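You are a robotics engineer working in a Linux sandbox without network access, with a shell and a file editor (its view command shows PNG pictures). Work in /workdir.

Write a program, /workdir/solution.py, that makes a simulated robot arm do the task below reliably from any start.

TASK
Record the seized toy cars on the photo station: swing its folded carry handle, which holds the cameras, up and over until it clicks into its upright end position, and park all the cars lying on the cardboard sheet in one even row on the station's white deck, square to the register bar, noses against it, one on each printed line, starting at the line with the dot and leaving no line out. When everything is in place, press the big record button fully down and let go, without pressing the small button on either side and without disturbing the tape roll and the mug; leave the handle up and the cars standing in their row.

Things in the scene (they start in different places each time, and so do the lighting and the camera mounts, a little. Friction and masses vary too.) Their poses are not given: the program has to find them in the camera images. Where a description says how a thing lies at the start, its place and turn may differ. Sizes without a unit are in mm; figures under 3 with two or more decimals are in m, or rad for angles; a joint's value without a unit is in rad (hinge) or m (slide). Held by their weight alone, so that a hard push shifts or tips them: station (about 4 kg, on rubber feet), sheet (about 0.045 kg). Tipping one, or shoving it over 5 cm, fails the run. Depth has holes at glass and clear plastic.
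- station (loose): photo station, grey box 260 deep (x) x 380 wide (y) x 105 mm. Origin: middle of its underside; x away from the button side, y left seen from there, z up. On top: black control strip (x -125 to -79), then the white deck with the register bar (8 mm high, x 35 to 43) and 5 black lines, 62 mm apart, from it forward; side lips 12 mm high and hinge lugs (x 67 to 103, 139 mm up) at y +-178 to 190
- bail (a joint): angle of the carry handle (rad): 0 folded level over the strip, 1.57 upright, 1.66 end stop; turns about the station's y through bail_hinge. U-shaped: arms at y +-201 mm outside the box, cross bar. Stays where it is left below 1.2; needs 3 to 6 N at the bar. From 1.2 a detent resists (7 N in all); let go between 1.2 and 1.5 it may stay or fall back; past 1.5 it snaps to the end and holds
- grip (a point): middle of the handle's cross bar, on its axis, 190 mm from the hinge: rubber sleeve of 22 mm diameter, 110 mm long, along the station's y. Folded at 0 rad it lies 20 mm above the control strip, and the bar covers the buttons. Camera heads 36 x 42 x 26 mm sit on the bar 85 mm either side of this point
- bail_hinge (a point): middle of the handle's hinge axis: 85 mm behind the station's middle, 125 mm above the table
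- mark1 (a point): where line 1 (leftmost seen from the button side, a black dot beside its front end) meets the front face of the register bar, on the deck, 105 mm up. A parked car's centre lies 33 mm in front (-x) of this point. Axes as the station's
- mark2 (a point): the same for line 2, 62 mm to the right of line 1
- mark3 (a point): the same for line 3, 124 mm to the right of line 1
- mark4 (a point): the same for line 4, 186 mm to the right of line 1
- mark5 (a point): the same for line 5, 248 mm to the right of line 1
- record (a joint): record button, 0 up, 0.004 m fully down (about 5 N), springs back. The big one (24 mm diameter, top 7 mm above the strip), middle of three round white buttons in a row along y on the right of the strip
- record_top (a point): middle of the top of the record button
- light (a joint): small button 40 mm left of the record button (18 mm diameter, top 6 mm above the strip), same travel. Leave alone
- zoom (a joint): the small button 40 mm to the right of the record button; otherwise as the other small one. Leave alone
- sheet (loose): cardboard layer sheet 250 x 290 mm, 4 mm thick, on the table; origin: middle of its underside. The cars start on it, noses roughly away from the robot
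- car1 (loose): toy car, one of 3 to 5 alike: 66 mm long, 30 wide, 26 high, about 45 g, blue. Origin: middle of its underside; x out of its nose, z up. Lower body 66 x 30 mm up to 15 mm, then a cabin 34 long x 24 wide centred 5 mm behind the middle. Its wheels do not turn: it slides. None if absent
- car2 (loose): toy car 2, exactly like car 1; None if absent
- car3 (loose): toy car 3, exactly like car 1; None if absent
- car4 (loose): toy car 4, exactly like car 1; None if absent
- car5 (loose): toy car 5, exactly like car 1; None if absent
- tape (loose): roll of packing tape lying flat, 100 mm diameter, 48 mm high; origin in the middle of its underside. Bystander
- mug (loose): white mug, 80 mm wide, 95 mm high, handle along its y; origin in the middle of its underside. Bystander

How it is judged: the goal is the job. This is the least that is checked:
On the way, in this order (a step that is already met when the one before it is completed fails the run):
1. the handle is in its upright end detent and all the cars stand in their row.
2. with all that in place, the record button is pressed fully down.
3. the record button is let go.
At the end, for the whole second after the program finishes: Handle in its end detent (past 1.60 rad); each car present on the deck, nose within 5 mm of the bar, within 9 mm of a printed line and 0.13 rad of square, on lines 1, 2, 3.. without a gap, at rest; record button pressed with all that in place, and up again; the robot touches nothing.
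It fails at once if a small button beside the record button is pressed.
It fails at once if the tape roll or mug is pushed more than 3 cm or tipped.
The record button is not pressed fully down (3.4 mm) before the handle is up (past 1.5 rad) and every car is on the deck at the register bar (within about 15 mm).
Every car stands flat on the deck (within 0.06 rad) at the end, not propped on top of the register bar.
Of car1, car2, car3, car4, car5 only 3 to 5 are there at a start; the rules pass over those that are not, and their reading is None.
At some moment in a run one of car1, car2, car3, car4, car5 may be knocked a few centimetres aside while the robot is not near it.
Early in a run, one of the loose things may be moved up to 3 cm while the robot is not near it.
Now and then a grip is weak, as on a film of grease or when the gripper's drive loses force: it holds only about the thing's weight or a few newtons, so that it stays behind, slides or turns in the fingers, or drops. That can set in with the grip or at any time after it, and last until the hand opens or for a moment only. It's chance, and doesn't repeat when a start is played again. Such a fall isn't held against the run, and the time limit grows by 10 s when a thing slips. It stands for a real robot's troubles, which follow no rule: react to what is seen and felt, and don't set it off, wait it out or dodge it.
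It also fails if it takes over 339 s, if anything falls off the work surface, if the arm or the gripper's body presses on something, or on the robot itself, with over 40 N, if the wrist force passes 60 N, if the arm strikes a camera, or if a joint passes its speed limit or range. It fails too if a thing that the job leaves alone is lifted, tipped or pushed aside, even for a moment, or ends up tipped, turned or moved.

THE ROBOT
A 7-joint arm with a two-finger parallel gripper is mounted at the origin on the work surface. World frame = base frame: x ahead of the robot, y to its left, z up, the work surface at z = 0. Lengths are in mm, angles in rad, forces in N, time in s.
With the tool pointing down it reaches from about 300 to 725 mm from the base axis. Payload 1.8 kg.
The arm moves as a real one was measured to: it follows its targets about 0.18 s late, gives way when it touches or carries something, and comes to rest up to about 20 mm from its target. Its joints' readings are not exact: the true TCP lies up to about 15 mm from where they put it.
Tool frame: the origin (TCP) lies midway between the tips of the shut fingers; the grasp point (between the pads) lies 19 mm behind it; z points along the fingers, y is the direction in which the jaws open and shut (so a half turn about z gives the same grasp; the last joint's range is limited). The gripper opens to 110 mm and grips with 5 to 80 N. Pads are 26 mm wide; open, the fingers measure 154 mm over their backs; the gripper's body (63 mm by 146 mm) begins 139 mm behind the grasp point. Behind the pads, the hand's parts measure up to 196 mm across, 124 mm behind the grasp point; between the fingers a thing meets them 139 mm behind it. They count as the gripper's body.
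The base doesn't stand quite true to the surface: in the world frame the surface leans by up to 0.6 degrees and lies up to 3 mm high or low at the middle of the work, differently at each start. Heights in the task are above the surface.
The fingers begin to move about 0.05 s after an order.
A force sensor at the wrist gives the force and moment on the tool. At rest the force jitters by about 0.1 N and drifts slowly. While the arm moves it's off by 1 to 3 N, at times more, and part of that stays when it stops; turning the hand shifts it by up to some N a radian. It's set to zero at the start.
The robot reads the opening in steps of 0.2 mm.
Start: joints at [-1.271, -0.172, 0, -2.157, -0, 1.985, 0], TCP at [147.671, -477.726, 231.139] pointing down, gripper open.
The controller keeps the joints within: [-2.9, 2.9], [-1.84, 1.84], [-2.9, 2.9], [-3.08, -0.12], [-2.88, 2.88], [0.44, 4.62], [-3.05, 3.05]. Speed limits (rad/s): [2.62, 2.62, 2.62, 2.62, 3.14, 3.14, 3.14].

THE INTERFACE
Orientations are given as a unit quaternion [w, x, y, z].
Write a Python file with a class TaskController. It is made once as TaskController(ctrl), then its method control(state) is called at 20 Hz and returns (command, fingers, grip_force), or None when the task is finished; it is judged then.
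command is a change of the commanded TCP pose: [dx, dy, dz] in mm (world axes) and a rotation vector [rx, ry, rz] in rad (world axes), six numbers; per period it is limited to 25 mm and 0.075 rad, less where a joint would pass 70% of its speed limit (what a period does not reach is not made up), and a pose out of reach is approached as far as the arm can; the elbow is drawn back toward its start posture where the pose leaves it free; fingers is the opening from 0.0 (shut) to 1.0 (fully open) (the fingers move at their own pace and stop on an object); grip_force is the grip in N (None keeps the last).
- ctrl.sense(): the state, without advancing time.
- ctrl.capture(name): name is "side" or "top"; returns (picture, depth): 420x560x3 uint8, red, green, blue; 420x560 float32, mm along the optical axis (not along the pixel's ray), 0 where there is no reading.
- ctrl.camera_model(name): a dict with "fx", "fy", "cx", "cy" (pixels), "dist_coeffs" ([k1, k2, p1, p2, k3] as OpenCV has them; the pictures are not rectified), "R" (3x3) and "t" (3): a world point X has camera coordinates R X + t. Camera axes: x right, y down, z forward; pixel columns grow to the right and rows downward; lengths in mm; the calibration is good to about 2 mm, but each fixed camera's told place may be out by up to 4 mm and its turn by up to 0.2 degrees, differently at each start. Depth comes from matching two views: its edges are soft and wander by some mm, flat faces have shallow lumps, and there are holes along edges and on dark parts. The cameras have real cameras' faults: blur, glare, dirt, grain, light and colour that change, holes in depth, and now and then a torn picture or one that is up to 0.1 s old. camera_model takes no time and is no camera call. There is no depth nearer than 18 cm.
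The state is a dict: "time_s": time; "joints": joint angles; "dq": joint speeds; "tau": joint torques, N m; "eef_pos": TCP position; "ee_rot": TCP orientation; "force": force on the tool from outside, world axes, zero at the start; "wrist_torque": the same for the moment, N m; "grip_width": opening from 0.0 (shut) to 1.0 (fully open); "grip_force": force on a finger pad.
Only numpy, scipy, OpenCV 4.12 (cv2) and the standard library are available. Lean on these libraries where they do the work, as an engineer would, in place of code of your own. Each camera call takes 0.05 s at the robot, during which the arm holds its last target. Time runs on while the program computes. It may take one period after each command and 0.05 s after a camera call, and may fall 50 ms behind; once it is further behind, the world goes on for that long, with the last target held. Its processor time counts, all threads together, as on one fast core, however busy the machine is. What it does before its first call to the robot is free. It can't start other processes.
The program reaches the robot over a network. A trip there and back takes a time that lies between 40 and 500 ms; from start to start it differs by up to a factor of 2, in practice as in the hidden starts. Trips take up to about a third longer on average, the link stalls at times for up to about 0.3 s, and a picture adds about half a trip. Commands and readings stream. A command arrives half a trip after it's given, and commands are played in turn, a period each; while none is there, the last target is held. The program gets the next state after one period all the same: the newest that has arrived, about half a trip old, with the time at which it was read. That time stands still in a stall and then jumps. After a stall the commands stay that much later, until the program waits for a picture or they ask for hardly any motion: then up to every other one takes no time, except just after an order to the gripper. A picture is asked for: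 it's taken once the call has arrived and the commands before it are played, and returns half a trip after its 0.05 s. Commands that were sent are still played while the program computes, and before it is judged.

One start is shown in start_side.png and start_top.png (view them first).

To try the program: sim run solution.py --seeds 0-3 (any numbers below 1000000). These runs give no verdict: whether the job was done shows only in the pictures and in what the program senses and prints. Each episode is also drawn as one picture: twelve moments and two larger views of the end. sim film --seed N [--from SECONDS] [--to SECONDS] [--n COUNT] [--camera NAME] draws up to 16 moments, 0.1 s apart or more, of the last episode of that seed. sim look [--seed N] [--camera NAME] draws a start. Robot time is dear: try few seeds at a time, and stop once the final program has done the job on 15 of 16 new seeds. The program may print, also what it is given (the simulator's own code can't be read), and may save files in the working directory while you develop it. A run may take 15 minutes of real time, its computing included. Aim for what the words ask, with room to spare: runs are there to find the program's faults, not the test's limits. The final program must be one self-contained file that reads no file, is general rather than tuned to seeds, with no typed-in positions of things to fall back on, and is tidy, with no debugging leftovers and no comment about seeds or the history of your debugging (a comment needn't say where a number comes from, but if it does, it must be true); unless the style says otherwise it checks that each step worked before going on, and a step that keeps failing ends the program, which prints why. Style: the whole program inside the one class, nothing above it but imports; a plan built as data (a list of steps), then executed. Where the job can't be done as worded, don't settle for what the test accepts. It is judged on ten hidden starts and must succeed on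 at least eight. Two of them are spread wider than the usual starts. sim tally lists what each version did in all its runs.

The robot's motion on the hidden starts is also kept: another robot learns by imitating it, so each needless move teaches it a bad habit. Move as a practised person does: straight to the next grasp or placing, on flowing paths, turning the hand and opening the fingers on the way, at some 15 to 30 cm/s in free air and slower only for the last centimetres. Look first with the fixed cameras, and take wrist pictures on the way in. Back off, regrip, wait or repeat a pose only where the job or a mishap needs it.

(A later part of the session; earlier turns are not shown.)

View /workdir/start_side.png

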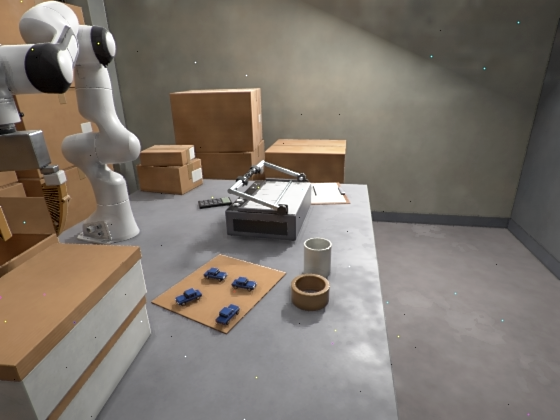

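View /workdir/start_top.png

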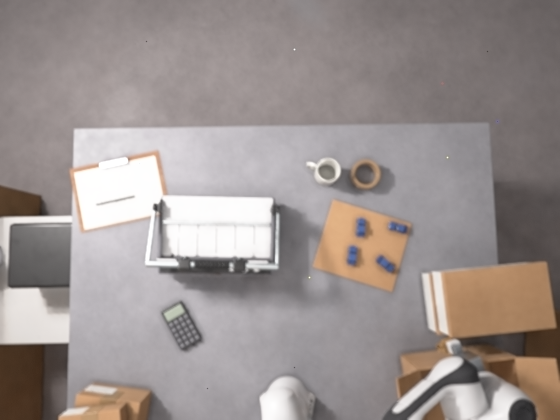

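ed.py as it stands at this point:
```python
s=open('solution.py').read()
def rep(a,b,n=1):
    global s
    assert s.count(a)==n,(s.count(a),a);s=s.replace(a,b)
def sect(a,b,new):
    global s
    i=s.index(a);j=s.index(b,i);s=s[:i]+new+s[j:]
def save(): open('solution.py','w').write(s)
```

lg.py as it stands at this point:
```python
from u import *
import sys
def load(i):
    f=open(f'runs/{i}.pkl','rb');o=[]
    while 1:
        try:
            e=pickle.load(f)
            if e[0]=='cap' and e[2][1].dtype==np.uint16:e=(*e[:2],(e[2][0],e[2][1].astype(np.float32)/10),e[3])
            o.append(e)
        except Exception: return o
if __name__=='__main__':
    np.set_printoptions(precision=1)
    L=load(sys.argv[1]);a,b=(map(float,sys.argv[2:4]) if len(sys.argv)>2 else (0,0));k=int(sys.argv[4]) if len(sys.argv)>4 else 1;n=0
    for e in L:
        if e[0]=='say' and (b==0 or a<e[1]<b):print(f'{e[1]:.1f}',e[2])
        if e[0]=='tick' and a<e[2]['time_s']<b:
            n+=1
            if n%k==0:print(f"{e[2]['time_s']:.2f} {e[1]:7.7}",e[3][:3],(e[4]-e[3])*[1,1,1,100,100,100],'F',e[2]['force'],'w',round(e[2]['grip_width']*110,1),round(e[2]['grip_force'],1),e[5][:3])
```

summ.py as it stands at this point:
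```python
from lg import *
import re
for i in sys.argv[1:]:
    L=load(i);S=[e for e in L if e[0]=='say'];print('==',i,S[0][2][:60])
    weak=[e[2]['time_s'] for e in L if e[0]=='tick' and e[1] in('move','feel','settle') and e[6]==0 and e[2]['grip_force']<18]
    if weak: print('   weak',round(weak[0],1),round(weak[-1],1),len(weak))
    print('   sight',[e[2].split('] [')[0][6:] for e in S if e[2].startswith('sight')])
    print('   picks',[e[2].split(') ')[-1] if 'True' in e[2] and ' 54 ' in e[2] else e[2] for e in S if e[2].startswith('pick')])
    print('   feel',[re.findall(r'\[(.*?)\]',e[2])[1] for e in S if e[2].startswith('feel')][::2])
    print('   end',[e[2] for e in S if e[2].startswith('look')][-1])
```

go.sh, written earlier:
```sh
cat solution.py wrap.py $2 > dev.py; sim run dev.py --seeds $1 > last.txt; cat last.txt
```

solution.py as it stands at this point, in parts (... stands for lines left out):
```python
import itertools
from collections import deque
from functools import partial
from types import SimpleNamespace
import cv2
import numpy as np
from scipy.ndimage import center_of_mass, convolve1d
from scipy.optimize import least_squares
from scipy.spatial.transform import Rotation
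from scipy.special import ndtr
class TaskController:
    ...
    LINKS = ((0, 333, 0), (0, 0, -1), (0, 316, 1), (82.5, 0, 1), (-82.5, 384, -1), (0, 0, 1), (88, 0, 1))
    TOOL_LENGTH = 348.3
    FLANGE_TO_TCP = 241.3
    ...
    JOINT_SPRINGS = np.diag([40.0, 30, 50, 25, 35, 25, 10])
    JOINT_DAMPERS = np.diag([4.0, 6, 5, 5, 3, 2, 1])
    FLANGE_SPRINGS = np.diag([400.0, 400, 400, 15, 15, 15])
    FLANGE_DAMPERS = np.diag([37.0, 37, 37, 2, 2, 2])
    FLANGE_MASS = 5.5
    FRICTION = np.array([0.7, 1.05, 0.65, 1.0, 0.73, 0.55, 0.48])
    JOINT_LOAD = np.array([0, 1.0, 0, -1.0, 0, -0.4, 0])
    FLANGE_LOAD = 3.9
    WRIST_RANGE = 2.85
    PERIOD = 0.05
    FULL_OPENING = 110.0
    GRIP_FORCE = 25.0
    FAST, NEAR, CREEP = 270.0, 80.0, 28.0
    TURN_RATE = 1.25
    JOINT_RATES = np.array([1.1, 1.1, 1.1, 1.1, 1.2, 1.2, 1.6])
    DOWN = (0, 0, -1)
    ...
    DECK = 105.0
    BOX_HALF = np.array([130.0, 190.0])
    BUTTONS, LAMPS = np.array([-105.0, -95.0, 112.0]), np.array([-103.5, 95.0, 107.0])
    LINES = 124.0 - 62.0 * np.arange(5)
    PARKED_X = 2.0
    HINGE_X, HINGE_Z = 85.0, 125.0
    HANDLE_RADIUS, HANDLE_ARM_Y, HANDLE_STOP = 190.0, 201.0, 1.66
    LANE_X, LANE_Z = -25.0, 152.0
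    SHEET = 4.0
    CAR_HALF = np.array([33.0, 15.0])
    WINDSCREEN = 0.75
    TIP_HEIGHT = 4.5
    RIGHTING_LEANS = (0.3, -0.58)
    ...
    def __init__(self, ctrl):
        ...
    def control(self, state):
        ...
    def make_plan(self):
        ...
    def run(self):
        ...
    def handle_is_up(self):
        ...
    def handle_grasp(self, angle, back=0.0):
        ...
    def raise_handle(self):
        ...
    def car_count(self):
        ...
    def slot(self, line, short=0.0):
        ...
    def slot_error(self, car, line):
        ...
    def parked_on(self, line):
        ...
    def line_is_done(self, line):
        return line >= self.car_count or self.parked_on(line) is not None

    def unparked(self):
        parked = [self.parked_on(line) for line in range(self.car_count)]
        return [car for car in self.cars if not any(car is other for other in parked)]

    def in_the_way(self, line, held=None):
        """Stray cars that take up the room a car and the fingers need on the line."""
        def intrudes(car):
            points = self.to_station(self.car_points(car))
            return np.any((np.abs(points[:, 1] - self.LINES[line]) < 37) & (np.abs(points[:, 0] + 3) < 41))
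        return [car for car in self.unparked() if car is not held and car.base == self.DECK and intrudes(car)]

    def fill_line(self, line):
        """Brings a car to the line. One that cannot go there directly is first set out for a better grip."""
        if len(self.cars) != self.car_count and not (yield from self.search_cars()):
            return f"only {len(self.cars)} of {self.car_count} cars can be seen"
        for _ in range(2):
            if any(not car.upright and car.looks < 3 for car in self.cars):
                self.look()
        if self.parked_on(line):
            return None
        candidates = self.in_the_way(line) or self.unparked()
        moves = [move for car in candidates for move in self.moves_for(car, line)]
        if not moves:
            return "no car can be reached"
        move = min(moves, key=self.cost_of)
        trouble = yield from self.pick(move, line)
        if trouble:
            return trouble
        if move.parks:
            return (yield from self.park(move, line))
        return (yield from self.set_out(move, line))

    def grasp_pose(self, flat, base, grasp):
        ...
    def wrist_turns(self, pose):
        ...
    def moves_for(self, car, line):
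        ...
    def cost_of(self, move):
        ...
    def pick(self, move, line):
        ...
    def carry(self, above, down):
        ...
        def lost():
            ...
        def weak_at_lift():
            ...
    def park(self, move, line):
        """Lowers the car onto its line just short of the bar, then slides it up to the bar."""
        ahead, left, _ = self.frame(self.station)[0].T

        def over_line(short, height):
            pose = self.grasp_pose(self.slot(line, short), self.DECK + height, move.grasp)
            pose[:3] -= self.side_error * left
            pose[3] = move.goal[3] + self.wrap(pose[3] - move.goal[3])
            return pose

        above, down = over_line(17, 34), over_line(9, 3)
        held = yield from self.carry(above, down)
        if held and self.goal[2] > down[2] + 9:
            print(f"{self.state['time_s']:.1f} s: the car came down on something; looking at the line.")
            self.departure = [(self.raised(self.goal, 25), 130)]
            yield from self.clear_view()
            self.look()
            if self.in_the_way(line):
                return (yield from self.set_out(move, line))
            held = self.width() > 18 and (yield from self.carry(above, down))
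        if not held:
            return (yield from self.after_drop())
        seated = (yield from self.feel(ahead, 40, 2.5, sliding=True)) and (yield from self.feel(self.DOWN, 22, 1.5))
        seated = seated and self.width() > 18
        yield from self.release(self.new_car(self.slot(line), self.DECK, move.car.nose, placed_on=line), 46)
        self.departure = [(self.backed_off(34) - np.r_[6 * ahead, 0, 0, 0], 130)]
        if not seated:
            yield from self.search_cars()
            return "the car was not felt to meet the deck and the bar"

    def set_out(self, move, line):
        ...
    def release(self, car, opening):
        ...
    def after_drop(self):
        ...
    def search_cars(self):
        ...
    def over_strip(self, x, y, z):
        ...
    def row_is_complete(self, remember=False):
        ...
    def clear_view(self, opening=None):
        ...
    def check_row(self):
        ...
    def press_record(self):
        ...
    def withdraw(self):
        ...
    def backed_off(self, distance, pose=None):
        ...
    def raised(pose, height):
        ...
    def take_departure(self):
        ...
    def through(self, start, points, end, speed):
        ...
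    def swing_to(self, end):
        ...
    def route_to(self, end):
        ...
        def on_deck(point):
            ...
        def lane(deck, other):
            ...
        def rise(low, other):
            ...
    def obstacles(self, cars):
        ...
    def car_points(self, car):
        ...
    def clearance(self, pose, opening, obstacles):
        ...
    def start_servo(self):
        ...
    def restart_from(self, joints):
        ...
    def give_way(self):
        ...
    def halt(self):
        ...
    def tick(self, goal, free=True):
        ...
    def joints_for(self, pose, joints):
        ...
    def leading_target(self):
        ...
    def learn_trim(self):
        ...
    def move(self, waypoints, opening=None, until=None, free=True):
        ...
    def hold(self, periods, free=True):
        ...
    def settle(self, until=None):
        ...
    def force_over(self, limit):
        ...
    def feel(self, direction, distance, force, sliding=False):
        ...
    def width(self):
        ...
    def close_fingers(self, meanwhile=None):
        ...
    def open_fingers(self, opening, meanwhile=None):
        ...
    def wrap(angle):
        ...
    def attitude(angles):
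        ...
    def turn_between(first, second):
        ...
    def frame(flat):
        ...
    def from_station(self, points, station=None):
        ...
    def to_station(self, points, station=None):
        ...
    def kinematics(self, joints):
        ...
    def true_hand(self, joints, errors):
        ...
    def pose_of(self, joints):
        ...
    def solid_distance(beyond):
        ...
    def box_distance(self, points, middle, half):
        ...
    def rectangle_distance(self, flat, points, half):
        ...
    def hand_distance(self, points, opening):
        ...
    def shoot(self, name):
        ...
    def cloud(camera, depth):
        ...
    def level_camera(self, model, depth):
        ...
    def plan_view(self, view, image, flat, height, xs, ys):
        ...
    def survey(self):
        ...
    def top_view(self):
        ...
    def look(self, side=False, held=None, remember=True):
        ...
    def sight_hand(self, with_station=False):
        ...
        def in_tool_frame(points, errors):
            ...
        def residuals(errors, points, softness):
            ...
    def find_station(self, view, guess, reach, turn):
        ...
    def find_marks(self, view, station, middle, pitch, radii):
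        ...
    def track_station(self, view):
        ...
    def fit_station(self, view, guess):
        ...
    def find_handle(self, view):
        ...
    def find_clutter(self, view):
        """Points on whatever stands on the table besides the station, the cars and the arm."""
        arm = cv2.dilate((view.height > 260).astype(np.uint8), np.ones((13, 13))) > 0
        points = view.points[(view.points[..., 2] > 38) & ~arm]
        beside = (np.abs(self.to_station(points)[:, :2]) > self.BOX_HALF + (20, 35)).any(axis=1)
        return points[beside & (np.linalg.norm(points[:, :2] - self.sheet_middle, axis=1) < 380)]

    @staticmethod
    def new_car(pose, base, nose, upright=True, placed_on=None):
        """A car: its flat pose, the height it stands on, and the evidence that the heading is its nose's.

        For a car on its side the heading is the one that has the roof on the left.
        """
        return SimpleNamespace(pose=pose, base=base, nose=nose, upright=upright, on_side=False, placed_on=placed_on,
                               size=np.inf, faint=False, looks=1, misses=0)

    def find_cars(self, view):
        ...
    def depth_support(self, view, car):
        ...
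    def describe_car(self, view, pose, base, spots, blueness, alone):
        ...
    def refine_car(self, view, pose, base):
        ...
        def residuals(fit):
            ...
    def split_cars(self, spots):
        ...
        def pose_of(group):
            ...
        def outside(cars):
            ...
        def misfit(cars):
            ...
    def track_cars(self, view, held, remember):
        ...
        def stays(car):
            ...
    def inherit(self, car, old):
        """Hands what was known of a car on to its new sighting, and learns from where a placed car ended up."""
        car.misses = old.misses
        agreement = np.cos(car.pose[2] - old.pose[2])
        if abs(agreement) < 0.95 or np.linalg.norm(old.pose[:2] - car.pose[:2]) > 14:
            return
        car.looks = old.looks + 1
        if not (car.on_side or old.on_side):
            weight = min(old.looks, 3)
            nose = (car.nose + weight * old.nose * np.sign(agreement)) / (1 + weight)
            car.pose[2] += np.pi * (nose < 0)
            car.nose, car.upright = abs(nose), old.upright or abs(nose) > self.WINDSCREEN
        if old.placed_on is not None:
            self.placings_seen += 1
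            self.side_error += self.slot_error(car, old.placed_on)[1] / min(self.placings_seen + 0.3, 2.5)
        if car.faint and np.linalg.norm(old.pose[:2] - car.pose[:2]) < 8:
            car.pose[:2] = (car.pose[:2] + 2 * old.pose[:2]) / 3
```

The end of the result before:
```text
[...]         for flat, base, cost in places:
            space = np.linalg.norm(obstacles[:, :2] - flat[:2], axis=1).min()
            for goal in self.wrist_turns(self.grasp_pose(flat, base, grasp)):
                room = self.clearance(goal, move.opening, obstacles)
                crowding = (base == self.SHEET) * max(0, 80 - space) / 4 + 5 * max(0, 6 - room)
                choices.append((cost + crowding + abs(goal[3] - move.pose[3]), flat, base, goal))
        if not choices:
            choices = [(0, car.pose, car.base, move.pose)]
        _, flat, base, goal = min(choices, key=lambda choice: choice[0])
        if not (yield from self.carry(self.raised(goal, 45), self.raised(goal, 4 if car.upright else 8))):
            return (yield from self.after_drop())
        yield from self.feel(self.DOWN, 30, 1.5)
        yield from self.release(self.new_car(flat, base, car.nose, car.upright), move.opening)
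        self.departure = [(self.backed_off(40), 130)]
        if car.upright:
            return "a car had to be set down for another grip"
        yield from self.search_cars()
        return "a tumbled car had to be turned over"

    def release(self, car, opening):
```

```bash
cd /workdir && cat > e10.py <<'E'
from ed import *
sect('    def in_the_way(','    def fill_line(','''    def in_the_way(self, line, held=None):
        """Cars that take up the room a car and the fingers need on the line; parked neighbours leave enough."""
        def intrudes(car):
            points = self.to_station(self.car_points(car))
            return np.any((np.abs(points[:, 1] - self.LINES[line]) < 37) & (np.abs(points[:, 0] + 3) < 41))
        cars = [*self.unparked(), self.parked_on(line)]
        return [car for car in cars if car and car is not held and car.base == self.DECK and intrudes(car)]

''')
rep("if held and self.goal[2] > down[2] + 9:",'if held and self.pose_of(self.state["joints"])[2] > down[2] + 9:')
save()
E
python3 e10.py; sh go.sh 22,24,20 | grep -v drawn
```

```text
seed 22: ran (60.68 s, 1.17 s of it while the program computed)
  peaks (forces smoothed over 0.04 s; joint_speed as a share of its limit): {'wrist_N': 14.3, 'joint_speed': 0.52}
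  printed:
    ID 41241
    Done: handle at 1.62 rad, record pressed, 4 cars parked within 1.0 mm of the bar, 4.5 mm of their lines and 0.04 rad of square.
seed 24: ran (73.42 s, 0.8 s of it while the program computed)
  peaks (forces smoothed over 0.04 s; joint_speed as a share of its limit): {'wrist_N': 14.84, 'joint_speed': 0.51}
  printed:
    ID 49810
    25.6 s, park a car on line 1: the car was not felt to meet the deck and the bar.
    29.9 s, park a car on line 2: another car has come onto the line.
    Done: handle at 1.61 rad, record pressed, 4 cars parked within 0.4 mm of the bar, 1.5 mm of their lines and 0.01 rad of square.
seed 20: ran (47.6 s, 0.82 s of it while the program computed)
  peaks (forces smoothed over 0.04 s; joint_speed as a share of its limit): {'wrist_N': 14.33, 'joint_speed': 0.52}
  printed:
    ID 29164
    Done: handle at 1.63 rad, record pressed, 3 cars parked within 0.2 mm of the bar, 2.9 mm of their lines and 0.04 rad of square.
3 run
```

```bash
cd /workdir && python3 lg.py 49810 | cut -c1-200 | awk '$1>15'; python3 lg.py 49810 19.5 22.6 2 | cut -c1-140; python3 summ.py 41241 29164; python3 lg.py 41241 | grep look | cut -c1-200 | tail -9
```

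```text
15.3 sight [-2.8  0.7 -0.4 -0.6  0.3  0.5] [ 2.4  1.5  2.7 -1.9 13.4 -5.1 -4.3 -6.6  6.7  0.1] [603. 193.   0.]
17.1 look [604.  195.2  -0. ] 1.61 True bias -1.5 [ 502.2 -122.2   22.1]n1.5 [ 634.6 -102.2 -164.3]n2.1 [ 654.7 -219.4   62.5]n1.7 [ 561.  -239.6   92.9]n1.9
17.1 closed 27.6 24.99139253050089 [-0.3  0.4 -0.6 -0.1 -0.1  0.1] [0.  0.1 1.1]
21.9 feel [ 1. -0.  0.] False [  8.2 124.3 109. ] [-3.7 -0.3  1. ] 27.4
22.6 look [603.9 195.4  -0. ] 1.61 True bias -1.5 L1[ 0.1 -0.2  0. ]n1.5 [ 561.4 -239.5   92.6]n1.9 [ 654.6 -219.2   62.4]n1.7 [ 635.1 -102.5 -163.5]n2.1
25.6 look [604.  195.1  -0. ] 1.61 True bias -1.4 L1[-0.5  0.1 -1.6]n1.6 [ 635.  -102.3 -163.5]n2.1 [ 654.7 -219.5   62.3]n1.8 [ 561.  -239.5   92.9]n1.9
25.6 pick [ 654.7 -219.5    8.5   62.     0.     0. ] (0, 0, 0) 54 True 21.5
29.6 look [604.  195.3   0. ] 1.61 True bias -1.4 [ 654.7 -219.5   62.3]n1.8 L2[-0.2 12.1  3.5]n1.6 [ 635.  -102.3 -163.5]n2.1 [ 561.  -239.5   92.9]n1.9
29.6 closed 27.4 24.99279016177752 [ 4.5  0.1 -0.8  0.  -0.1 -0.4] [0.7 0.3 2.2]
29.9 pick [605.8 269.4 109.5   2.    0.    0. ] (0, 0, 0) 54 True 20.0
34.0 look [603.9 195.3   0. ] 1.61 True bias -1.4 L2[-0.1 12.1  3.5]n1.6 [ 656.1 -220.    61.1]n1.8 [ 561.2 -239.8   92.9]n1.9 [ 635.1 -102.4 -163.8]n2.1
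34.0 closed 27.4 25.00005369493465 [ 1.2  0.1 -1.4  0.  -0.3 -0. ] [0.3 0.1 0.6]
36.6 feel [1. 0. 0.] True [  4.  125.  108.5] [-2.9  0.3  0.4] 27.4
36.7 feel [ 0  0 -1] True [  4.  125.  108.4] [-4.1 -0.1  1. ] 27.4
37.2 look [603.9 195.4   0. ] 1.61 True bias -1.4 L1[-0.  -0.1  0. ]n1.6 [ 656.1 -220.1   61.1]n1.8 [ 561.4 -239.5   92.8]n1.8 [ 635.2 -102.5 -163.6]n2.1
37.2 pick [ 656.1 -220.1    8.5   60.7    0.     0. ] (0, 0, 0) 54 True 40.5
41.5 look [604.  195.2  -0. ] 1.61 True bias -1.0 [ 656.1 -220.1   61.1]n1.8 L1[-0.3  0.9 -0.6]n1.7 [ 561.4 -239.5   92.8]n1.8 [ 635.2 -102.5 -163.6]n2.1
41.5 closed 27.4 25.02819207191351 [ 0.5  0.  -0.5 -0.  -0.1 -0.1] [0.1 0.1 2.5]
46.2 feel [ 1. -0.  0.] True [ 13.4  62.3 109.4] [-3.1 -0.2  1.4] 27.1
46.2 feel [ 0  0 -1] True [ 13.4  62.3 109.4] [-3.1 -0.2  1.4] 27.1
46.7 look [603.9 195.2  -0. ] 1.61 True bias -1.0 L2[0.1 0.  0. ]n1.8 [ 561.  -239.7   93.1]n1.8 [ 634.9 -102.5 -163.3]n2.1 L1[-0.2  0.9 -0.6]n1.7
46.7 pick [ 561.  -239.7    8.5   92.6    0.     0. ] (0, 0, 0) 54 True 20.2
51.1 look [604.  195.2  -0. ] 1.61 True bias -0.7 [ 561.  -239.7   93.1]n1.8 L2[-0.2  0.7 -1.4]n1.8 L1[-0.4  0.6 -0.3]n1.7 [ 634.8 -102.2 -164.2]n2.1
51.1 closed 27.4 25.091799387009814 [-0.6 -1.2 -1.3  0.1  0.2 -0. ] [0.5 0.6 2.6]
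55.4 feel [ 1. -0.  0.] True [  8.1  -0.9 107.8] [-4.2  0.1  2.6] 27.4
55.4 feel [ 0  0 -1] True [  8.1  -0.9 107.8] [-4.2  0.1  2.6] 27.4
55.9 look [604.  195.2  -0. ] 1.61 True bias -0.7 L3[ 0. -0.  0.]n1.8 [ 635.1 -102.3 -164.4]n2.1 L2[-0.2  0.7 -1.4]n1.8 L1[-0.4  0.6 -0.3]n1.7
55.9 pick [ 635.1 -102.3    8.5 -163.5    0.     0. ] (0, 0, 0) 54 True 26.0
60.2 look [604.  195.2  -0. ] 1.61 True bias -0.6 [ 635.1 -102.3 -164.4]n2.1 L2[-0.1  0.5 -0.4]n1.7 L1[-0.5  0.6 -0.8]n1.7 L3[0.3 0.3 0.3]n1.7
60.2 closed 27.4 25.352705543919 [-0.4 -3.4 -1.8 -0.   0.2  0.5] [-0.2  0.   3.9]
64.8 feel [ 1. -0.  0.] True [  4.6 -61.9 107.6] [-4.3 -0.   2.3] 27.4
64.8 feel [ 0  0 -1] True [  4.6 -61.9 107.6] [-4.3 -0.   2.3] 27.4
65.3 look [604.  195.2  -0. ] 1.61 True bias -0.6 L4[0. 0. 0.]n2.1 L1[-0.4  0.4 -0. ]n1.7 L2[-0.1  0.5 -0.4]n1.7 L3[0.3 0.3 0.3]n1.7
67.5 look [604.  195.2  -0. ] 1.6 True bias -0.0 L4[ 0.   1.5 -1.3]n1.8 L2[-0.1  0.4 -0.7]n1.8 L1[-0.5  0.5 -0.7]n1.7 L3[ 0.1 -0.  -0. ]n1.7
69.1 look [604.  195.2  -0. ] 1.6 True bias -0.0 L4[ 0.1  1.4 -1.3]n1.8 L2[-0.   0.2 -1. ]n1.8 L1[-0.4  0.5 -0.6]n1.7 L3[ 0.1 -0.2 -0.1]n1.7
69.9 feel [ 0  0 -1] True [-102.6  -94.2  108.6] [-1.5 -0.1  7.5] 6.0
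72.0 look [604.  195.2  -0. ] 1.61 True bias -0.0 L4[ 0.1  1.5 -1. ]n1.7 L2[-0.1  0.3 -0.7]n1.8 L3[ 0.2 -0.1 -0.1]n1.7 L1[-0.4  0.6 -0.5]n1.7
19.58 move    [582.7 286.2 148.1] [ -3.2 -93.2   4.2   6.8  -0.4   0.3] F [ 1.4  0.1 -1.7] w 27.6 19.7 [1.2 0.7 0.1]
19.68 move    [586.  304.3 143.4] [ -6.3 -84.6   8.6   6.2  -0.4   0.3] F [ 1.4  0.8 -0.3] w 27.6 19.7 [1.2 0.7 0.1]
19.78 move    [589.4 315.2 137. ] [ -9.2 -69.   14.5   5.   -0.4   0.3] F [-0.4  0.6 -0.3] w 27.6 19.7 [1.2 0.7 0.1]
19.88 move    [592.2 319.7 129.8] [-10.5 -48.4  20.2   3.5  -0.3   0.2] F [-0.3  0.4  1.1] w 27.6 19.7 [1.2 0.7 0.1]
19.98 move    [594.2 320.7 122.9] [ -9.9 -28.2  23.8   1.9  -0.3  -0. ] F [-0.1  0.8  0.4] w 27.6 19.7 [1.1 0.7 0.1]
20.08 move    [595.6 320.7 117.5] [ -7.8 -13.3  23.3   0.7  -0.2  -0.3] F [ 1.1  0.8 -0.5] w 27.6 19.7 [1.1 0.7 0.2]
20.18 move    [596.5 320.7 114.2] [-5.7 -4.9 18.8  0.1  0.1 -0.4] F [ 0.1  0.4 -0. ] w 27.6 19.7 [1.  0.8 0.3]
20.27 move    [596.8 320.7 112.8] [-3.6 -1.5 12.8 -0.1  0.2 -0.4] F [ 0.5  0.9 -0.8] w 27.6 19.7 [1.1 1.  0.3]
20.38 move    [596.9 320.7 112.5] [-1.3 -0.2  6.3 -0.1  0.1 -0.2] F [ 0.1 -0.7 -0.9] w 27.6 19.7 [1.  1.  0.3]
20.48 feel    [597.4 320.7 112.4] [-0.4  0.3  2.  -0.2 -0.  -0. ] F [ 0.2 -0.1 -1. ] w 27.6 19.7 [1.  1.  0.3]
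20.58 feel    [599.7 320.7 111.9] [-2.1  0.8  0.4 -0.1 -0.1  0.1] F [ 0.1  0.1 -0.9] w 27.6 19.7 [1.  1.  0.3]
20.68 feel    [602.5 320.7 111.4] [-4.5  0.5  0.7 -0.1 -0.1  0. ] F [ 0.1 -0.  -0.3] w 27.6 19.7 [1.  1.  0.3]
20.78 feel    [605.3 320.7 110.8] [-6.9 -0.2  1.2 -0.1 -0.2 -0.1] F [ 0.2  0.1 -0.4] w 27.6 19.7 [1.  1.  0.3]
20.88 feel    [608.1 320.7 110.3] [-9.  -0.9  1.7 -0.1 -0.3 -0.2] F [-0.2 -0.4 -0.8] w 27.6 19.7 [1.  1.  0.3]
20.98 feel    [610.9 320.7 109.7] [-9.5 -1.2  2.2 -0.  -0.5 -0.2] F [ 0.3 -0.4 -0.3] w 27.6 19.7 [1.  1.  0.3]
21.08 feel    [613.7 320.7 109.1] [-9.7 -1.2  2.4 -0.  -0.4 -0.2] F [ 0.1  0.  -0.4] w 27.6 19.7 [1.  1.  0.3]
21.12 feel    [616.5 320.7 108.6] [-11.6  -1.2   2.8  -0.   -0.4  -0.2] F [-0.1  0.2 -0.5] w 27.6 19.7 [1.  1.  0.3]
21.12 feel    [619.3 320.7 108. ] [-14.4  -1.2   3.3  -0.   -0.4  -0.2] F [-0.1  0.2 -0.5] w 27.6 19.7 [1.  1.  0.3]
21.38 feel    [622.1 320.7 107.7] [-11.1  -1.1   1.4   0.   -0.1  -0.3] F [-0.7 -0.3  0.7] w 27.6 19.7 [1.  1.  0.3]
21.48 feel    [624.9 320.7 107.5] [-13.8  -1.1   1.6   0.    0.2  -0.4] F [-0.9 -0.3 -0.3] w 27.6 19.7 [1.  1.  0.3]
21.57 feel    [627.7 320.7 106.9] [-16.6  -1.1   2.1   0.    0.3  -0.4] F [-1.1 -0.3 -0.1] w 27.6 19.7 [1.  1.  0.3]
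21.68 feel    [630.5 320.7 106.3] [-19.1  -1.1   2.7   0.1   0.5  -0.5] F [-1.6 -0.5 -0.2] w 27.6 19.7 [1.  1.  0.3]
21.77 feel    [633.3 320.7 106.1] [-21.2  -1.2   2.9   0.1   0.7  -0.5] F [-2.9 -0.3  1.3] w 27.4 25.0 [1.  1.  0.3]
21.9 feel [ 1. -0.  0.] False [  8.2 124.3 109. ] [-3.7 -0.3  1. ] 27.4
21.88 hold    [634.7 320.7 106.1] [-22.5  -1.2   2.9   0.1   1.3  -0.6] F [-3.7 -0.3  1. ] w 27.4 25.0 [1.  1.  0.3]
21.98 hold    [612.2 319.5 109. ] [ 0.  -0.1  0.   0.   0.3 -0.1] F [-4.6 -0.3  1.4] w 27.4 25.0 [1.  1.  0.3]
== 41241 survey [512.8 228.6   4. ] 0.2406418212761257 lag 11 [ 570.5
   weak 17.7 47.2 6
   sight ['[-9.2  4.4  1.   0.4  1.5 -0.9', '[-0.4 -0.6 -2.1  0.3  0.3 -0.3']
   picks ['54 True 22.6', '54 True 13.5', '54 True 57.3', '54 True 44.8']
   feel ['  3.5 123.6 112.2', '  8.   64.9 113.5', '  0.1   2.2 112.2', '  8.  -60.8 117.5', '-104.3  -92.8  108.5']
   end look [530.8 220.9   3.1] 1.62 True bias -1.1 L1[ 0.4 -4.5 -1.7]n1.3 L2[ 0.8  3.7 -1.2]n1.5 L3[ 1.   3.2 -1.6]n1.6 L4[-0.3  1.9 -4.4]n1.3
== 29164 survey [535. 127.   0.] 0.09751927562462838 lag 9 [ 507.5 -2
   weak 16.6 33.9 82
   sight ['[-11.8   3.8   0.1  -0.4   1.4  -1.1', '[ 3.7  1.   1.7 -0.1 -0.3  0.3']
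   picks ['54 True 100.7', '54 True 63.4', '54 True 50.0']
   feel ['  4.1 124.2 110.6', '  1.3  64.8 112.6', '  4.    3.  112.2', '-104.4  -93.1  104.4']
   end look [536.3 106.2   0.5] 1.63 True bias -2.7 L2[ 0.2  0.9 -3.6]n1.6 L1[ 0.  -2.9  0.1]n1.7 L3[ 0.   1.5 -1.3]n1.6
28.1 look [531.  221.2   3.3] 1.61 True bias -5.1 [ 639.6 -250.9   42.8]n1.6 L1[ 0.5 -4.6 -1.9]n1.4 [612.1 -48.2  52.4]n1.5 [ 570.9 -144.9  237.4]n1.6
33.6 look [530.8 221.    3.3] 1.61 True bias -5.1 L2[0.2 0.2 0. ]n1.6 [ 571.  -144.9  237.3]n1.6 [611.8 -48.7  51.1]n1.5 L1[ 0.8 -4.5 -1.9]n1.4
38.0 look [530.5 220.7   2.9] 1.61 True bias -3.2 [ 571.  -144.9  237.3]n1.6 L2[ 1.   4.2 -0.4]n1.5 L1[ 0.7 -4.3 -1.5]n1.3 [611.8 -48.7  51.1]n1.5
42.8 look [530.5 220.7   2.9] 1.61 True bias -3.2 L3[-0.  0.  0.]n1.6 [611.6 -48.7  51.1]n1.5 L2[ 1.   4.2 -0.4]n1.5 L1[ 0.7 -4.3 -1.5]n1.3
47.5 look [530.8 220.9   3.1] 1.61 True bias -1.9 [611.6 -48.7  51.1]n1.5 L2[ 0.7  3.9 -1. ]n1.5 L1[ 0.4 -4.3 -1.8]n1.4 L3[ 1.1  3.3 -1.7]n1.7
51.8 look [530.8 220.9   3.1] 1.61 True bias -1.9 L4[-0. -0.  0.]n1.5 L1[ 0.5 -4.7 -1.5]n1.3 L2[ 0.7  3.9 -1. ]n1.5 L3[ 1.1  3.3 -1.7]n1.7
54.2 look [530.8 220.9   3.1] 1.61 True bias -1.1 L1[ 0.4 -4.5 -1.8]n1.3 L2[ 0.7  3.7 -1.3]n1.5 L3[ 1.1  3.2 -1.6]n1.6 L4[-0.1  2.  -4.6]n1.4
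55.8 look [530.8 220.9   3.1] 1.61 True bias -1.1 L2[ 0.9  3.7 -0.9]n1.5 L1[ 0.5 -4.6 -0.8]n1.3 L3[ 1.3  3.  -1.2]n1.6 L4[ 0.3  1.7 -3.8]n1.3
59.3 look [530.8 220.9   3.1] 1.62 True bias -1.1 L1[ 0.4 -4.5 -1.7]n1.3 L2[ 0.8  3.7 -1.2]n1.5 L3[ 1.   3.2 -1.6]n1.6 L4[-0.3  1.9 -4.4]n1.3
```

```bash
cd /workdir && cat > e11.py <<'E'
from ed import *
rep("self.feel(ahead, 40, 2.5, sliding=True)","self.feel(ahead, 60, 2.5, sliding=True)")
rep("if old.placed_on is not None:","if old.just_parked:")
rep("self.side_error += self.slot_error(car, old.placed_on)[1] / min(self.placings_seen + 0.3, 2.5)","self.side_error += self.to_station([*car.pose[:2], 0], old.pose)[1] / min(self.placings_seen + 0.7, 3)")
rep("placed_on=line","just_parked=True")
rep("placed_on=None","just_parked=False")
rep('''on_side=False, placed_on=placed_on,
                               size=np.inf,''','''on_side=False,
                               just_parked=just_parked, size=np.inf,''')
save()
E
python3 e11.py; awk 'length>120{print FILENAME": "FNR": "length}' solution.py; grep -n placed_on solution.py; sim run solution.py --seeds 30-37 | grep -v '^  p'
```

```text
seed 30: ran (50.98 s, 0.35 s of it while the program computed)
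    37.0 s: the grip gave way; gripping again.
    Done: handle at 1.64 rad, record pressed, 3 cars parked within 1.6 mm of the bar, 0.2 mm of their lines and 0.03 rad of square.
seed 31: ran (66.03 s, 0.74 s of it while the program computed)
    Done: handle at 1.63 rad, record pressed, 5 cars parked within 1.0 mm of the bar, 2.3 mm of their lines and 0.05 rad of square.
seed 32: ran (60.71 s, 0.57 s of it while the program computed)
    Done: handle at 1.62 rad, record pressed, 4 cars parked within 0.5 mm of the bar, 1.5 mm of their lines and 0.04 rad of square.
seed 33: ran (53.16 s, 0.52 s of it while the program computed)
    Done: handle at 1.62 rad, record pressed, 4 cars parked within 0.7 mm of the bar, 1.4 mm of their lines and 0.01 rad of square.
seed 34: ran (51.2 s, 0.37 s of it while the program computed)
    Done: handle at 1.62 rad, record pressed, 3 cars parked within 0.2 mm of the bar, 3.3 mm of their lines and 0.01 rad of square.
seed 35: ran (53.38 s, 0.32 s of it while the program computed)
    18.3 s: the grip gave way; gripping again.
    19.8 s: the grip gave way; gripping again.
    Done: handle at 1.63 rad, record pressed, 3 cars parked within 0.9 mm of the bar, 1.4 mm of their lines and 0.01 rad of square.
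seed 36: ran (66.02 s, 0.84 s of it while the program computed)
    16.1 s: the grip gave way; gripping again.
    26.5 s: the grip gave way; gripping again.
    Done: handle at 1.62 rad, record pressed, 5 cars parked within 1.5 mm of the bar, 1.1 mm of their lines and 0.02 rad of square.
seed 37: ran (62.43 s, 0.88 s of it while the program computed)
    Done: handle at 1.64 rad, record pressed, 4 cars parked within 1.1 mm of the bar, 2.3 mm of their lines and 0.02 rad of square.
seed 30 drawn, picture: /workdir/pics/film_62_30.png
seed 31 drawn, picture: /workdir/pics/film_62_31.png
seed 32 drawn, picture: /workdir/pics/film_62_32.png
seed 33 drawn, picture: /workdir/pics/film_62_33.png
seed 34 drawn, picture: /workdir/pics/film_62_34.png
seed 35 drawn, picture: /workdir/pics/film_62_35.png
seed 36 drawn, picture: /workdir/pics/film_62_36.png
seed 37 drawn, picture: /workdir/pics/film_62_37.png
8 run
```

```bash
cd /workdir && cat > wk.py <<'E'
from lg import *
import glob
for f in sorted(glob.glob('runs/*.pkl')):
    T=[e for e in load(f[5:-4]) if e[0]=='tick'];seg=[];prev=False
    for k,e in enumerate(T):
        w=e[1] in('move','feel','settle') and e[6]==0 and e[2]['grip_force']<9 and e[2]['grip_width']>.15
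        if w and not prev: seg.append((round(e[2]['time_s'],1),[(round(x[2]['grip_force']),round(x[2]['grip_width']*110)) for x in T[k-3:k+8:2]]))
        prev=w
    for s in seg: print(f,*s)
E
python3 wk.py
cat > mos.py <<'E'
import cv2,sys,numpy as np
o=[]
for f in sys.argv[1:]:
    im=cv2.imread(f)[675:,:600][130:310,140:480];im=cv2.resize(im,None,fx=2.4,fy=2.4,interpolation=cv2.INTER_CUBIC);cv2.putText(im,f[-6:-4],(5,25),0,1,(0,255,255),2);o.append(im)
cv2.imwrite('a.png',np.vstack([np.hstack(o[i:i+2]) for i in range(0,len(o),2)]))
E
python3 mos.py pics/film_62_3?.png
```

View /workdir/a.png

```text
runs/14347.pkl 15.3 [(0, 54), (0, 54), (25, 28), (25, 28), (25, 28), (25, 28)]
runs/14347.pkl 24.2 [(0, 54), (0, 54), (25, 28), (25, 28), (25, 28), (25, 28)]
runs/14347.pkl 25.0 [(25, 28), (25, 28), (6, 29), (6, 29), (6, 29), (6, 29)]
runs/14347.pkl 32.9 [(0, 54), (0, 54), (25, 27), (25, 27), (25, 27), (25, 27)]
runs/14347.pkl 40.8 [(0, 54), (0, 54), (25, 27), (25, 27), (25, 27), (25, 27)]
runs/14347.pkl 48.5 [(0, 54), (0, 54), (25, 27), (25, 27), (25, 27), (25, 27)]
runs/14347.pkl 56.1 [(0, 88), (0, 88), (25, 63), (25, 63), (25, 63), (25, 63)]
runs/14347.pkl 61.8 [(0, 54), (0, 54), (25, 27), (25, 27), (25, 27), (25, 27)]
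runs/15203.pkl 16.5 [(0, 54), (0, 54), (25, 28), (25, 28), (25, 28), (25, 28)]
runs/15203.pkl 25.4 [(0, 54), (0, 54), (25, 28), (25, 28), (25, 28), (25, 28)]
runs/15203.pkl 34.3 [(0, 54), (0, 54), (25, 28), (25, 28), (25, 28), (25, 28)]
runs/26051.pkl 16.0 [(0, 54), (0, 54), (26, 28), (26, 28), (26, 28), (26, 28)]
runs/26051.pkl 25.8 [(0, 54), (0, 54), (25, 28), (25, 28), (25, 28), (25, 28)]
runs/26051.pkl 34.8 [(0, 54), (0, 54), (25, 28), (25, 28), (25, 28), (25, 28)]
runs/29164.pkl 16.6 [(0, 54), (0, 54), (25, 28), (10, 28), (9, 28), (9, 28)]
runs/29164.pkl 25.3 [(0, 54), (0, 54), (25, 26), (25, 26), (25, 26), (25, 26)]
runs/29164.pkl 33.9 [(0, 54), (0, 54), (25, 26), (25, 26), (25, 26), (25, 26)]
runs/30604.pkl 16.1 [(0, 54), (0, 54), (25, 28), (25, 28), (25, 28), (25, 28)]
runs/30604.pkl 25.1 [(0, 54), (0, 54), (25, 28), (25, 28), (25, 28), (25, 28)]
runs/30604.pkl 34.2 [(0, 54), (0, 54), (25, 28), (25, 28), (25, 28), (25, 28)]
runs/30604.pkl 43.3 [(0, 54), (0, 54), (25, 28), (25, 28), (25, 28), (25, 28)]
runs/30604.pkl 51.3 [(0, 54), (0, 54), (25, 28), (25, 28), (25, 28), (25, 28)]
runs/32095.pkl 15.8 [(0, 54), (0, 54), (25, 28), (25, 28), (25, 28), (25, 28)]
runs/32095.pkl 25.8 [(0, 54), (0, 54), (25, 28), (25, 28), (25, 28), (25, 28)]
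runs/32095.pkl 35.5 [(0, 54), (0, 54), (25, 28), (25, 28), (25, 28), (25, 28)]
runs/35107.pkl 15.3 [(0, 88), (0, 88), (25, 63), (25, 63), (25, 63), (25, 63)]
runs/35107.pkl 26.3 [(0, 88), (2, 88), (25, 64), (25, 64), (25, 64), (25, 64)]
runs/35107.pkl 36.4 [(0, 88), (0, 88), (25, 63), (4, 64), (3, 64), (3, 65)]
runs/35107.pkl 36.8 [(0, 88), (19, 61), (3, 64), (3, 65), (3, 65), (3, 64)]
runs/35107.pkl 42.7 [(0, 54), (0, 54), (25, 26), (25, 26), (25, 26), (25, 26)]
runs/35107.pkl 44.6 [(25, 26), (9, 28), (9, 28), (9, 28), (9, 28), (9, 28)]
runs/35107.pkl 52.1 [(0, 54), (0, 54), (25, 27), (25, 27), (25, 27), (25, 27)]
runs/35107.pkl 60.5 [(0, 88), (0, 88), (25, 63), (25, 63), (25, 63), (25, 63)]
runs/35107.pkl 68.4 [(0, 54), (0, 54), (25, 27), (25, 27), (25, 27), (25, 27)]
runs/35107.pkl 77.9 [(0, 54), (0, 54), (25, 27), (25, 27), (25, 27), (25, 27)]
runs/35450.pkl 14.9 [(0, 54), (0, 54), (25, 28), (25, 28), (25, 28), (25, 28)]
runs/35450.pkl 23.4 [(0, 54), (0, 54), (25, 28), (25, 28), (25, 28), (25, 28)]
runs/35450.pkl 25.5 [(25, 28), (26, 27), (3, 29), (25, 27), (25, 27), (25, 27)]
runs/35450.pkl 32.0 [(0, 54), (0, 54), (25, 27), (25, 27), (25, 27), (25, 27)]
runs/35450.pkl 41.3 [(0, 54), (0, 54), (25, 27), (25, 27), (25, 27), (25, 27)]
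runs/35450.pkl 50.9 [(0, 54), (0, 54), (25, 27), (25, 27), (25, 27), (25, 27)]
runs/39285.pkl 16.2 [(0, 54), (0, 54), (25, 28), (25, 28), (25, 28), (25, 28)]
runs/39285.pkl 24.9 [(0, 54), (0, 54), (25, 28), (25, 28), (25, 28), (25, 28)]
runs/39285.pkl 33.8 [(0, 54), (0, 54), (25, 28), (25, 28), (25, 28), (25, 28)]
runs/41241.pkl 17.7 [(0, 54), (0, 54), (25, 28), (25, 28), (25, 28), (25, 28)]
runs/41241.pkl 27.7 [(0, 54), (0, 54), (25, 28), (25, 28), (25, 28), (25, 28)]
runs/41241.pkl 28.8 [(25, 28), (14, 28), (25, 27), (25, 27), (25, 27), (25, 27)]
runs/41241.pkl 37.6 [(0, 54), (0, 54), (25, 27), (25, 27), (25, 27), (25, 27)]
runs/41241.pkl 47.2 [(0, 54), (0, 54), (25, 25), (25, 25), (25, 25), (25, 25)]
runs/43824.pkl 16.2 [(0, 54), (0, 54), (25, 28), (25, 28), (25, 28), (25, 28)]
runs/43824.pkl 26.2 [(0, 54), (0, 54), (25, 28), (25, 28), (25, 28), (25, 28)]
runs/43824.pkl 39.5 [(0, 88), (0, 88), (25, 63), (25, 63), (25, 63), (25, 63)]
runs/43824.pkl 48.6 [(0, 54), (0, 54), (25, 28), (25, 28), (25, 28), (25, 28)]
runs/43824.pkl 54.8 [(0, 54), (0, 54), (25, 28), (14, 28), (13, 28), (13, 28)]
runs/43824.pkl 77.0 [(0, 78), (0, 78), (25, 57), (25, 57), (25, 57), (25, 57)]
runs/43824.pkl 89.3 [(0, 88), (0, 88), (25, 63), (25, 63), (25, 63), (25, 63)]
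runs/43824.pkl 96.4 [(0, 40), (0, 40), (25, 27), (25, 27), (25, 27), (25, 27)]
runs/43824.pkl 110.7 [(0, 40), (1, 40), (25, 26), (25, 26), (25, 26), (25, 26)]
runs/43824.pkl 112.7 [(25, 26), (18, 27), (25, 26), (25, 26), (25, 26), (25, 26)]
runs/47447.pkl 15.9 [(0, 54), (0, 54), (25, 28), (25, 28), (25, 28), (25, 28)]
runs/47447.pkl 25.4 [(0, 54), (0, 54), (25, 28), (25, 28), (25, 28), (25, 28)]
runs/47447.pkl 34.5 [(0, 54), (0, 54), (25, 28), (25, 28), (25, 28), (25, 28)]
runs/47884.pkl 17.1 [(0, 54), (0, 54), (25, 28), (25, 28), (25, 28), (25, 28)]
runs/47884.pkl 27.1 [(0, 54), (0, 54), (25, 28), (25, 28), (25, 28), (25, 28)]
runs/47884.pkl 37.0 [(0, 54), (0, 54), (25, 28), (25, 28), (25, 28), (25, 28)]
runs/48484.pkl 15.0 [(0, 54), (0, 54), (25, 28), (25, 28), (25, 28), (25, 28)]
runs/48484.pkl 23.7 [(0, 54), (0, 54), (25, 28), (25, 28), (25, 28), (25, 28)]
runs/48484.pkl 32.3 [(0, 54), (0, 54), (25, 28), (25, 28), (25, 28), (25, 28)]
runs/48484.pkl 41.4 [(0, 54), (0, 54), (25, 28), (25, 28), (25, 28), (25, 28)]
runs/49810.pkl 16.8 [(0, 54), (0, 54), (26, 27), (20, 28), (20, 28), (20, 28)]
runs/49810.pkl 33.7 [(0, 54), (0, 54), (25, 27), (25, 27), (25, 27), (25, 27)]
runs/49810.pkl 41.1 [(0, 54), (0, 54), (25, 27), (25, 27), (25, 27), (25, 27)]
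runs/49810.pkl 44.8 [(25, 27), (11, 28), (6, 29), (6, 29), (6, 29), (6, 29)]
runs/49810.pkl 50.5 [(0, 54), (0, 54), (25, 27), (25, 27), (25, 27), (25, 27)]
runs/49810.pkl 59.8 [(0, 54), (1, 54), (25, 27), (25, 27), (25, 27), (25, 27)]
runs/66948.pkl 15.4 [(0, 54), (0, 54), (25, 28), (25, 28), (25, 28), (25, 28)]
runs/66948.pkl 23.8 [(0, 54), (0, 54), (25, 28), (25, 28), (25, 28), (25, 28)]
runs/66948.pkl 31.8 [(0, 54), (0, 54), (25, 28), (25, 28), (25, 28), (25, 28)]
runs/66948.pkl 40.1 [(0, 54), (0, 54), (25, 27), (25, 27), (25, 27), (25, 27)]
runs/69758.pkl 16.9 [(0, 54), (0, 54), (25, 28), (25, 28), (25, 28), (25, 28)]
runs/69758.pkl 26.5 [(0, 54), (0, 54), (25, 28), (25, 28), (25, 28), (25, 28)]
runs/69758.pkl 35.6 [(0, 54), (0, 54), (25, 28), (25, 28), (25, 28), (25, 28)]
runs/69758.pkl 44.0 [(0, 54), (0, 54), (25, 28), (25, 28), (25, 28), (25, 28)]
runs/69758.pkl 52.5 [(0, 54), (0, 54), (25, 28), (25, 28), (25, 28), (25, 28)]
runs/75178.pkl 16.9 [(0, 54), (0, 54), (25, 28), (25, 28), (25, 28), (25, 28)]
runs/75178.pkl 26.2 [(0, 54), (0, 54), (25, 28), (25, 28), (25, 28), (25, 28)]
runs/75178.pkl 34.6 [(0, 54), (0, 54), (25, 28), (25, 28), (25, 28), (25, 28)]
runs/75178.pkl 43.1 [(0, 88), (0, 88), (25, 63), (25, 63), (25, 63), (25, 63)]
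runs/75178.pkl 52.2 [(0, 88), (0, 88), (25, 63), (25, 63), (25, 63), (25, 63)]
runs/75178.pkl 58.2 [(0, 46), (0, 46), (25, 28), (25, 28), (25, 28), (25, 28)]
runs/75178.pkl 65.2 [(0, 54), (0, 54), (25, 28), (21, 27), (20, 27), (20, 27)]
runs/78599.pkl 16.3 [(0, 54), (0, 54), (25, 28), (25, 28), (25, 28), (25, 28)]
runs/78599.pkl 17.2 [(25, 28), (18, 28), (3, 29), (25, 27), (25, 27), (25, 27)]
runs/78599.pkl 25.7 [(0, 54), (0, 54), (25, 27), (25, 27), (25, 27), (25, 27)]
runs/78599.pkl 35.1 [(0, 54), (0, 54), (25, 27), (25, 27), (25, 27), (25, 27)]
runs/78599.pkl 50.6 [(0, 88), (0, 88), (25, 68), (25, 68), (25, 68), (25, 68)]
runs/78599.pkl 59.5 [(0, 54), (0, 54), (25, 27), (25, 27), (25, 27), (25, 27)]
runs/78599.pkl 67.0 [(0, 54), (0, 54), (26, 27), (26, 27), (26, 27), (26, 27)]
runs/82144.pkl 17.0 [(0, 54), (0, 54), (25, 28), (25, 28), (25, 28), (25, 28)]
runs/82144.pkl 26.1 [(0, 54), (0, 54), (25, 28), (25, 28), (25, 28), (25, 28)]
runs/82144.pkl 35.1 [(0, 54), (0, 54), (25, 28), (25, 28), (25, 28), (25, 28)]
```

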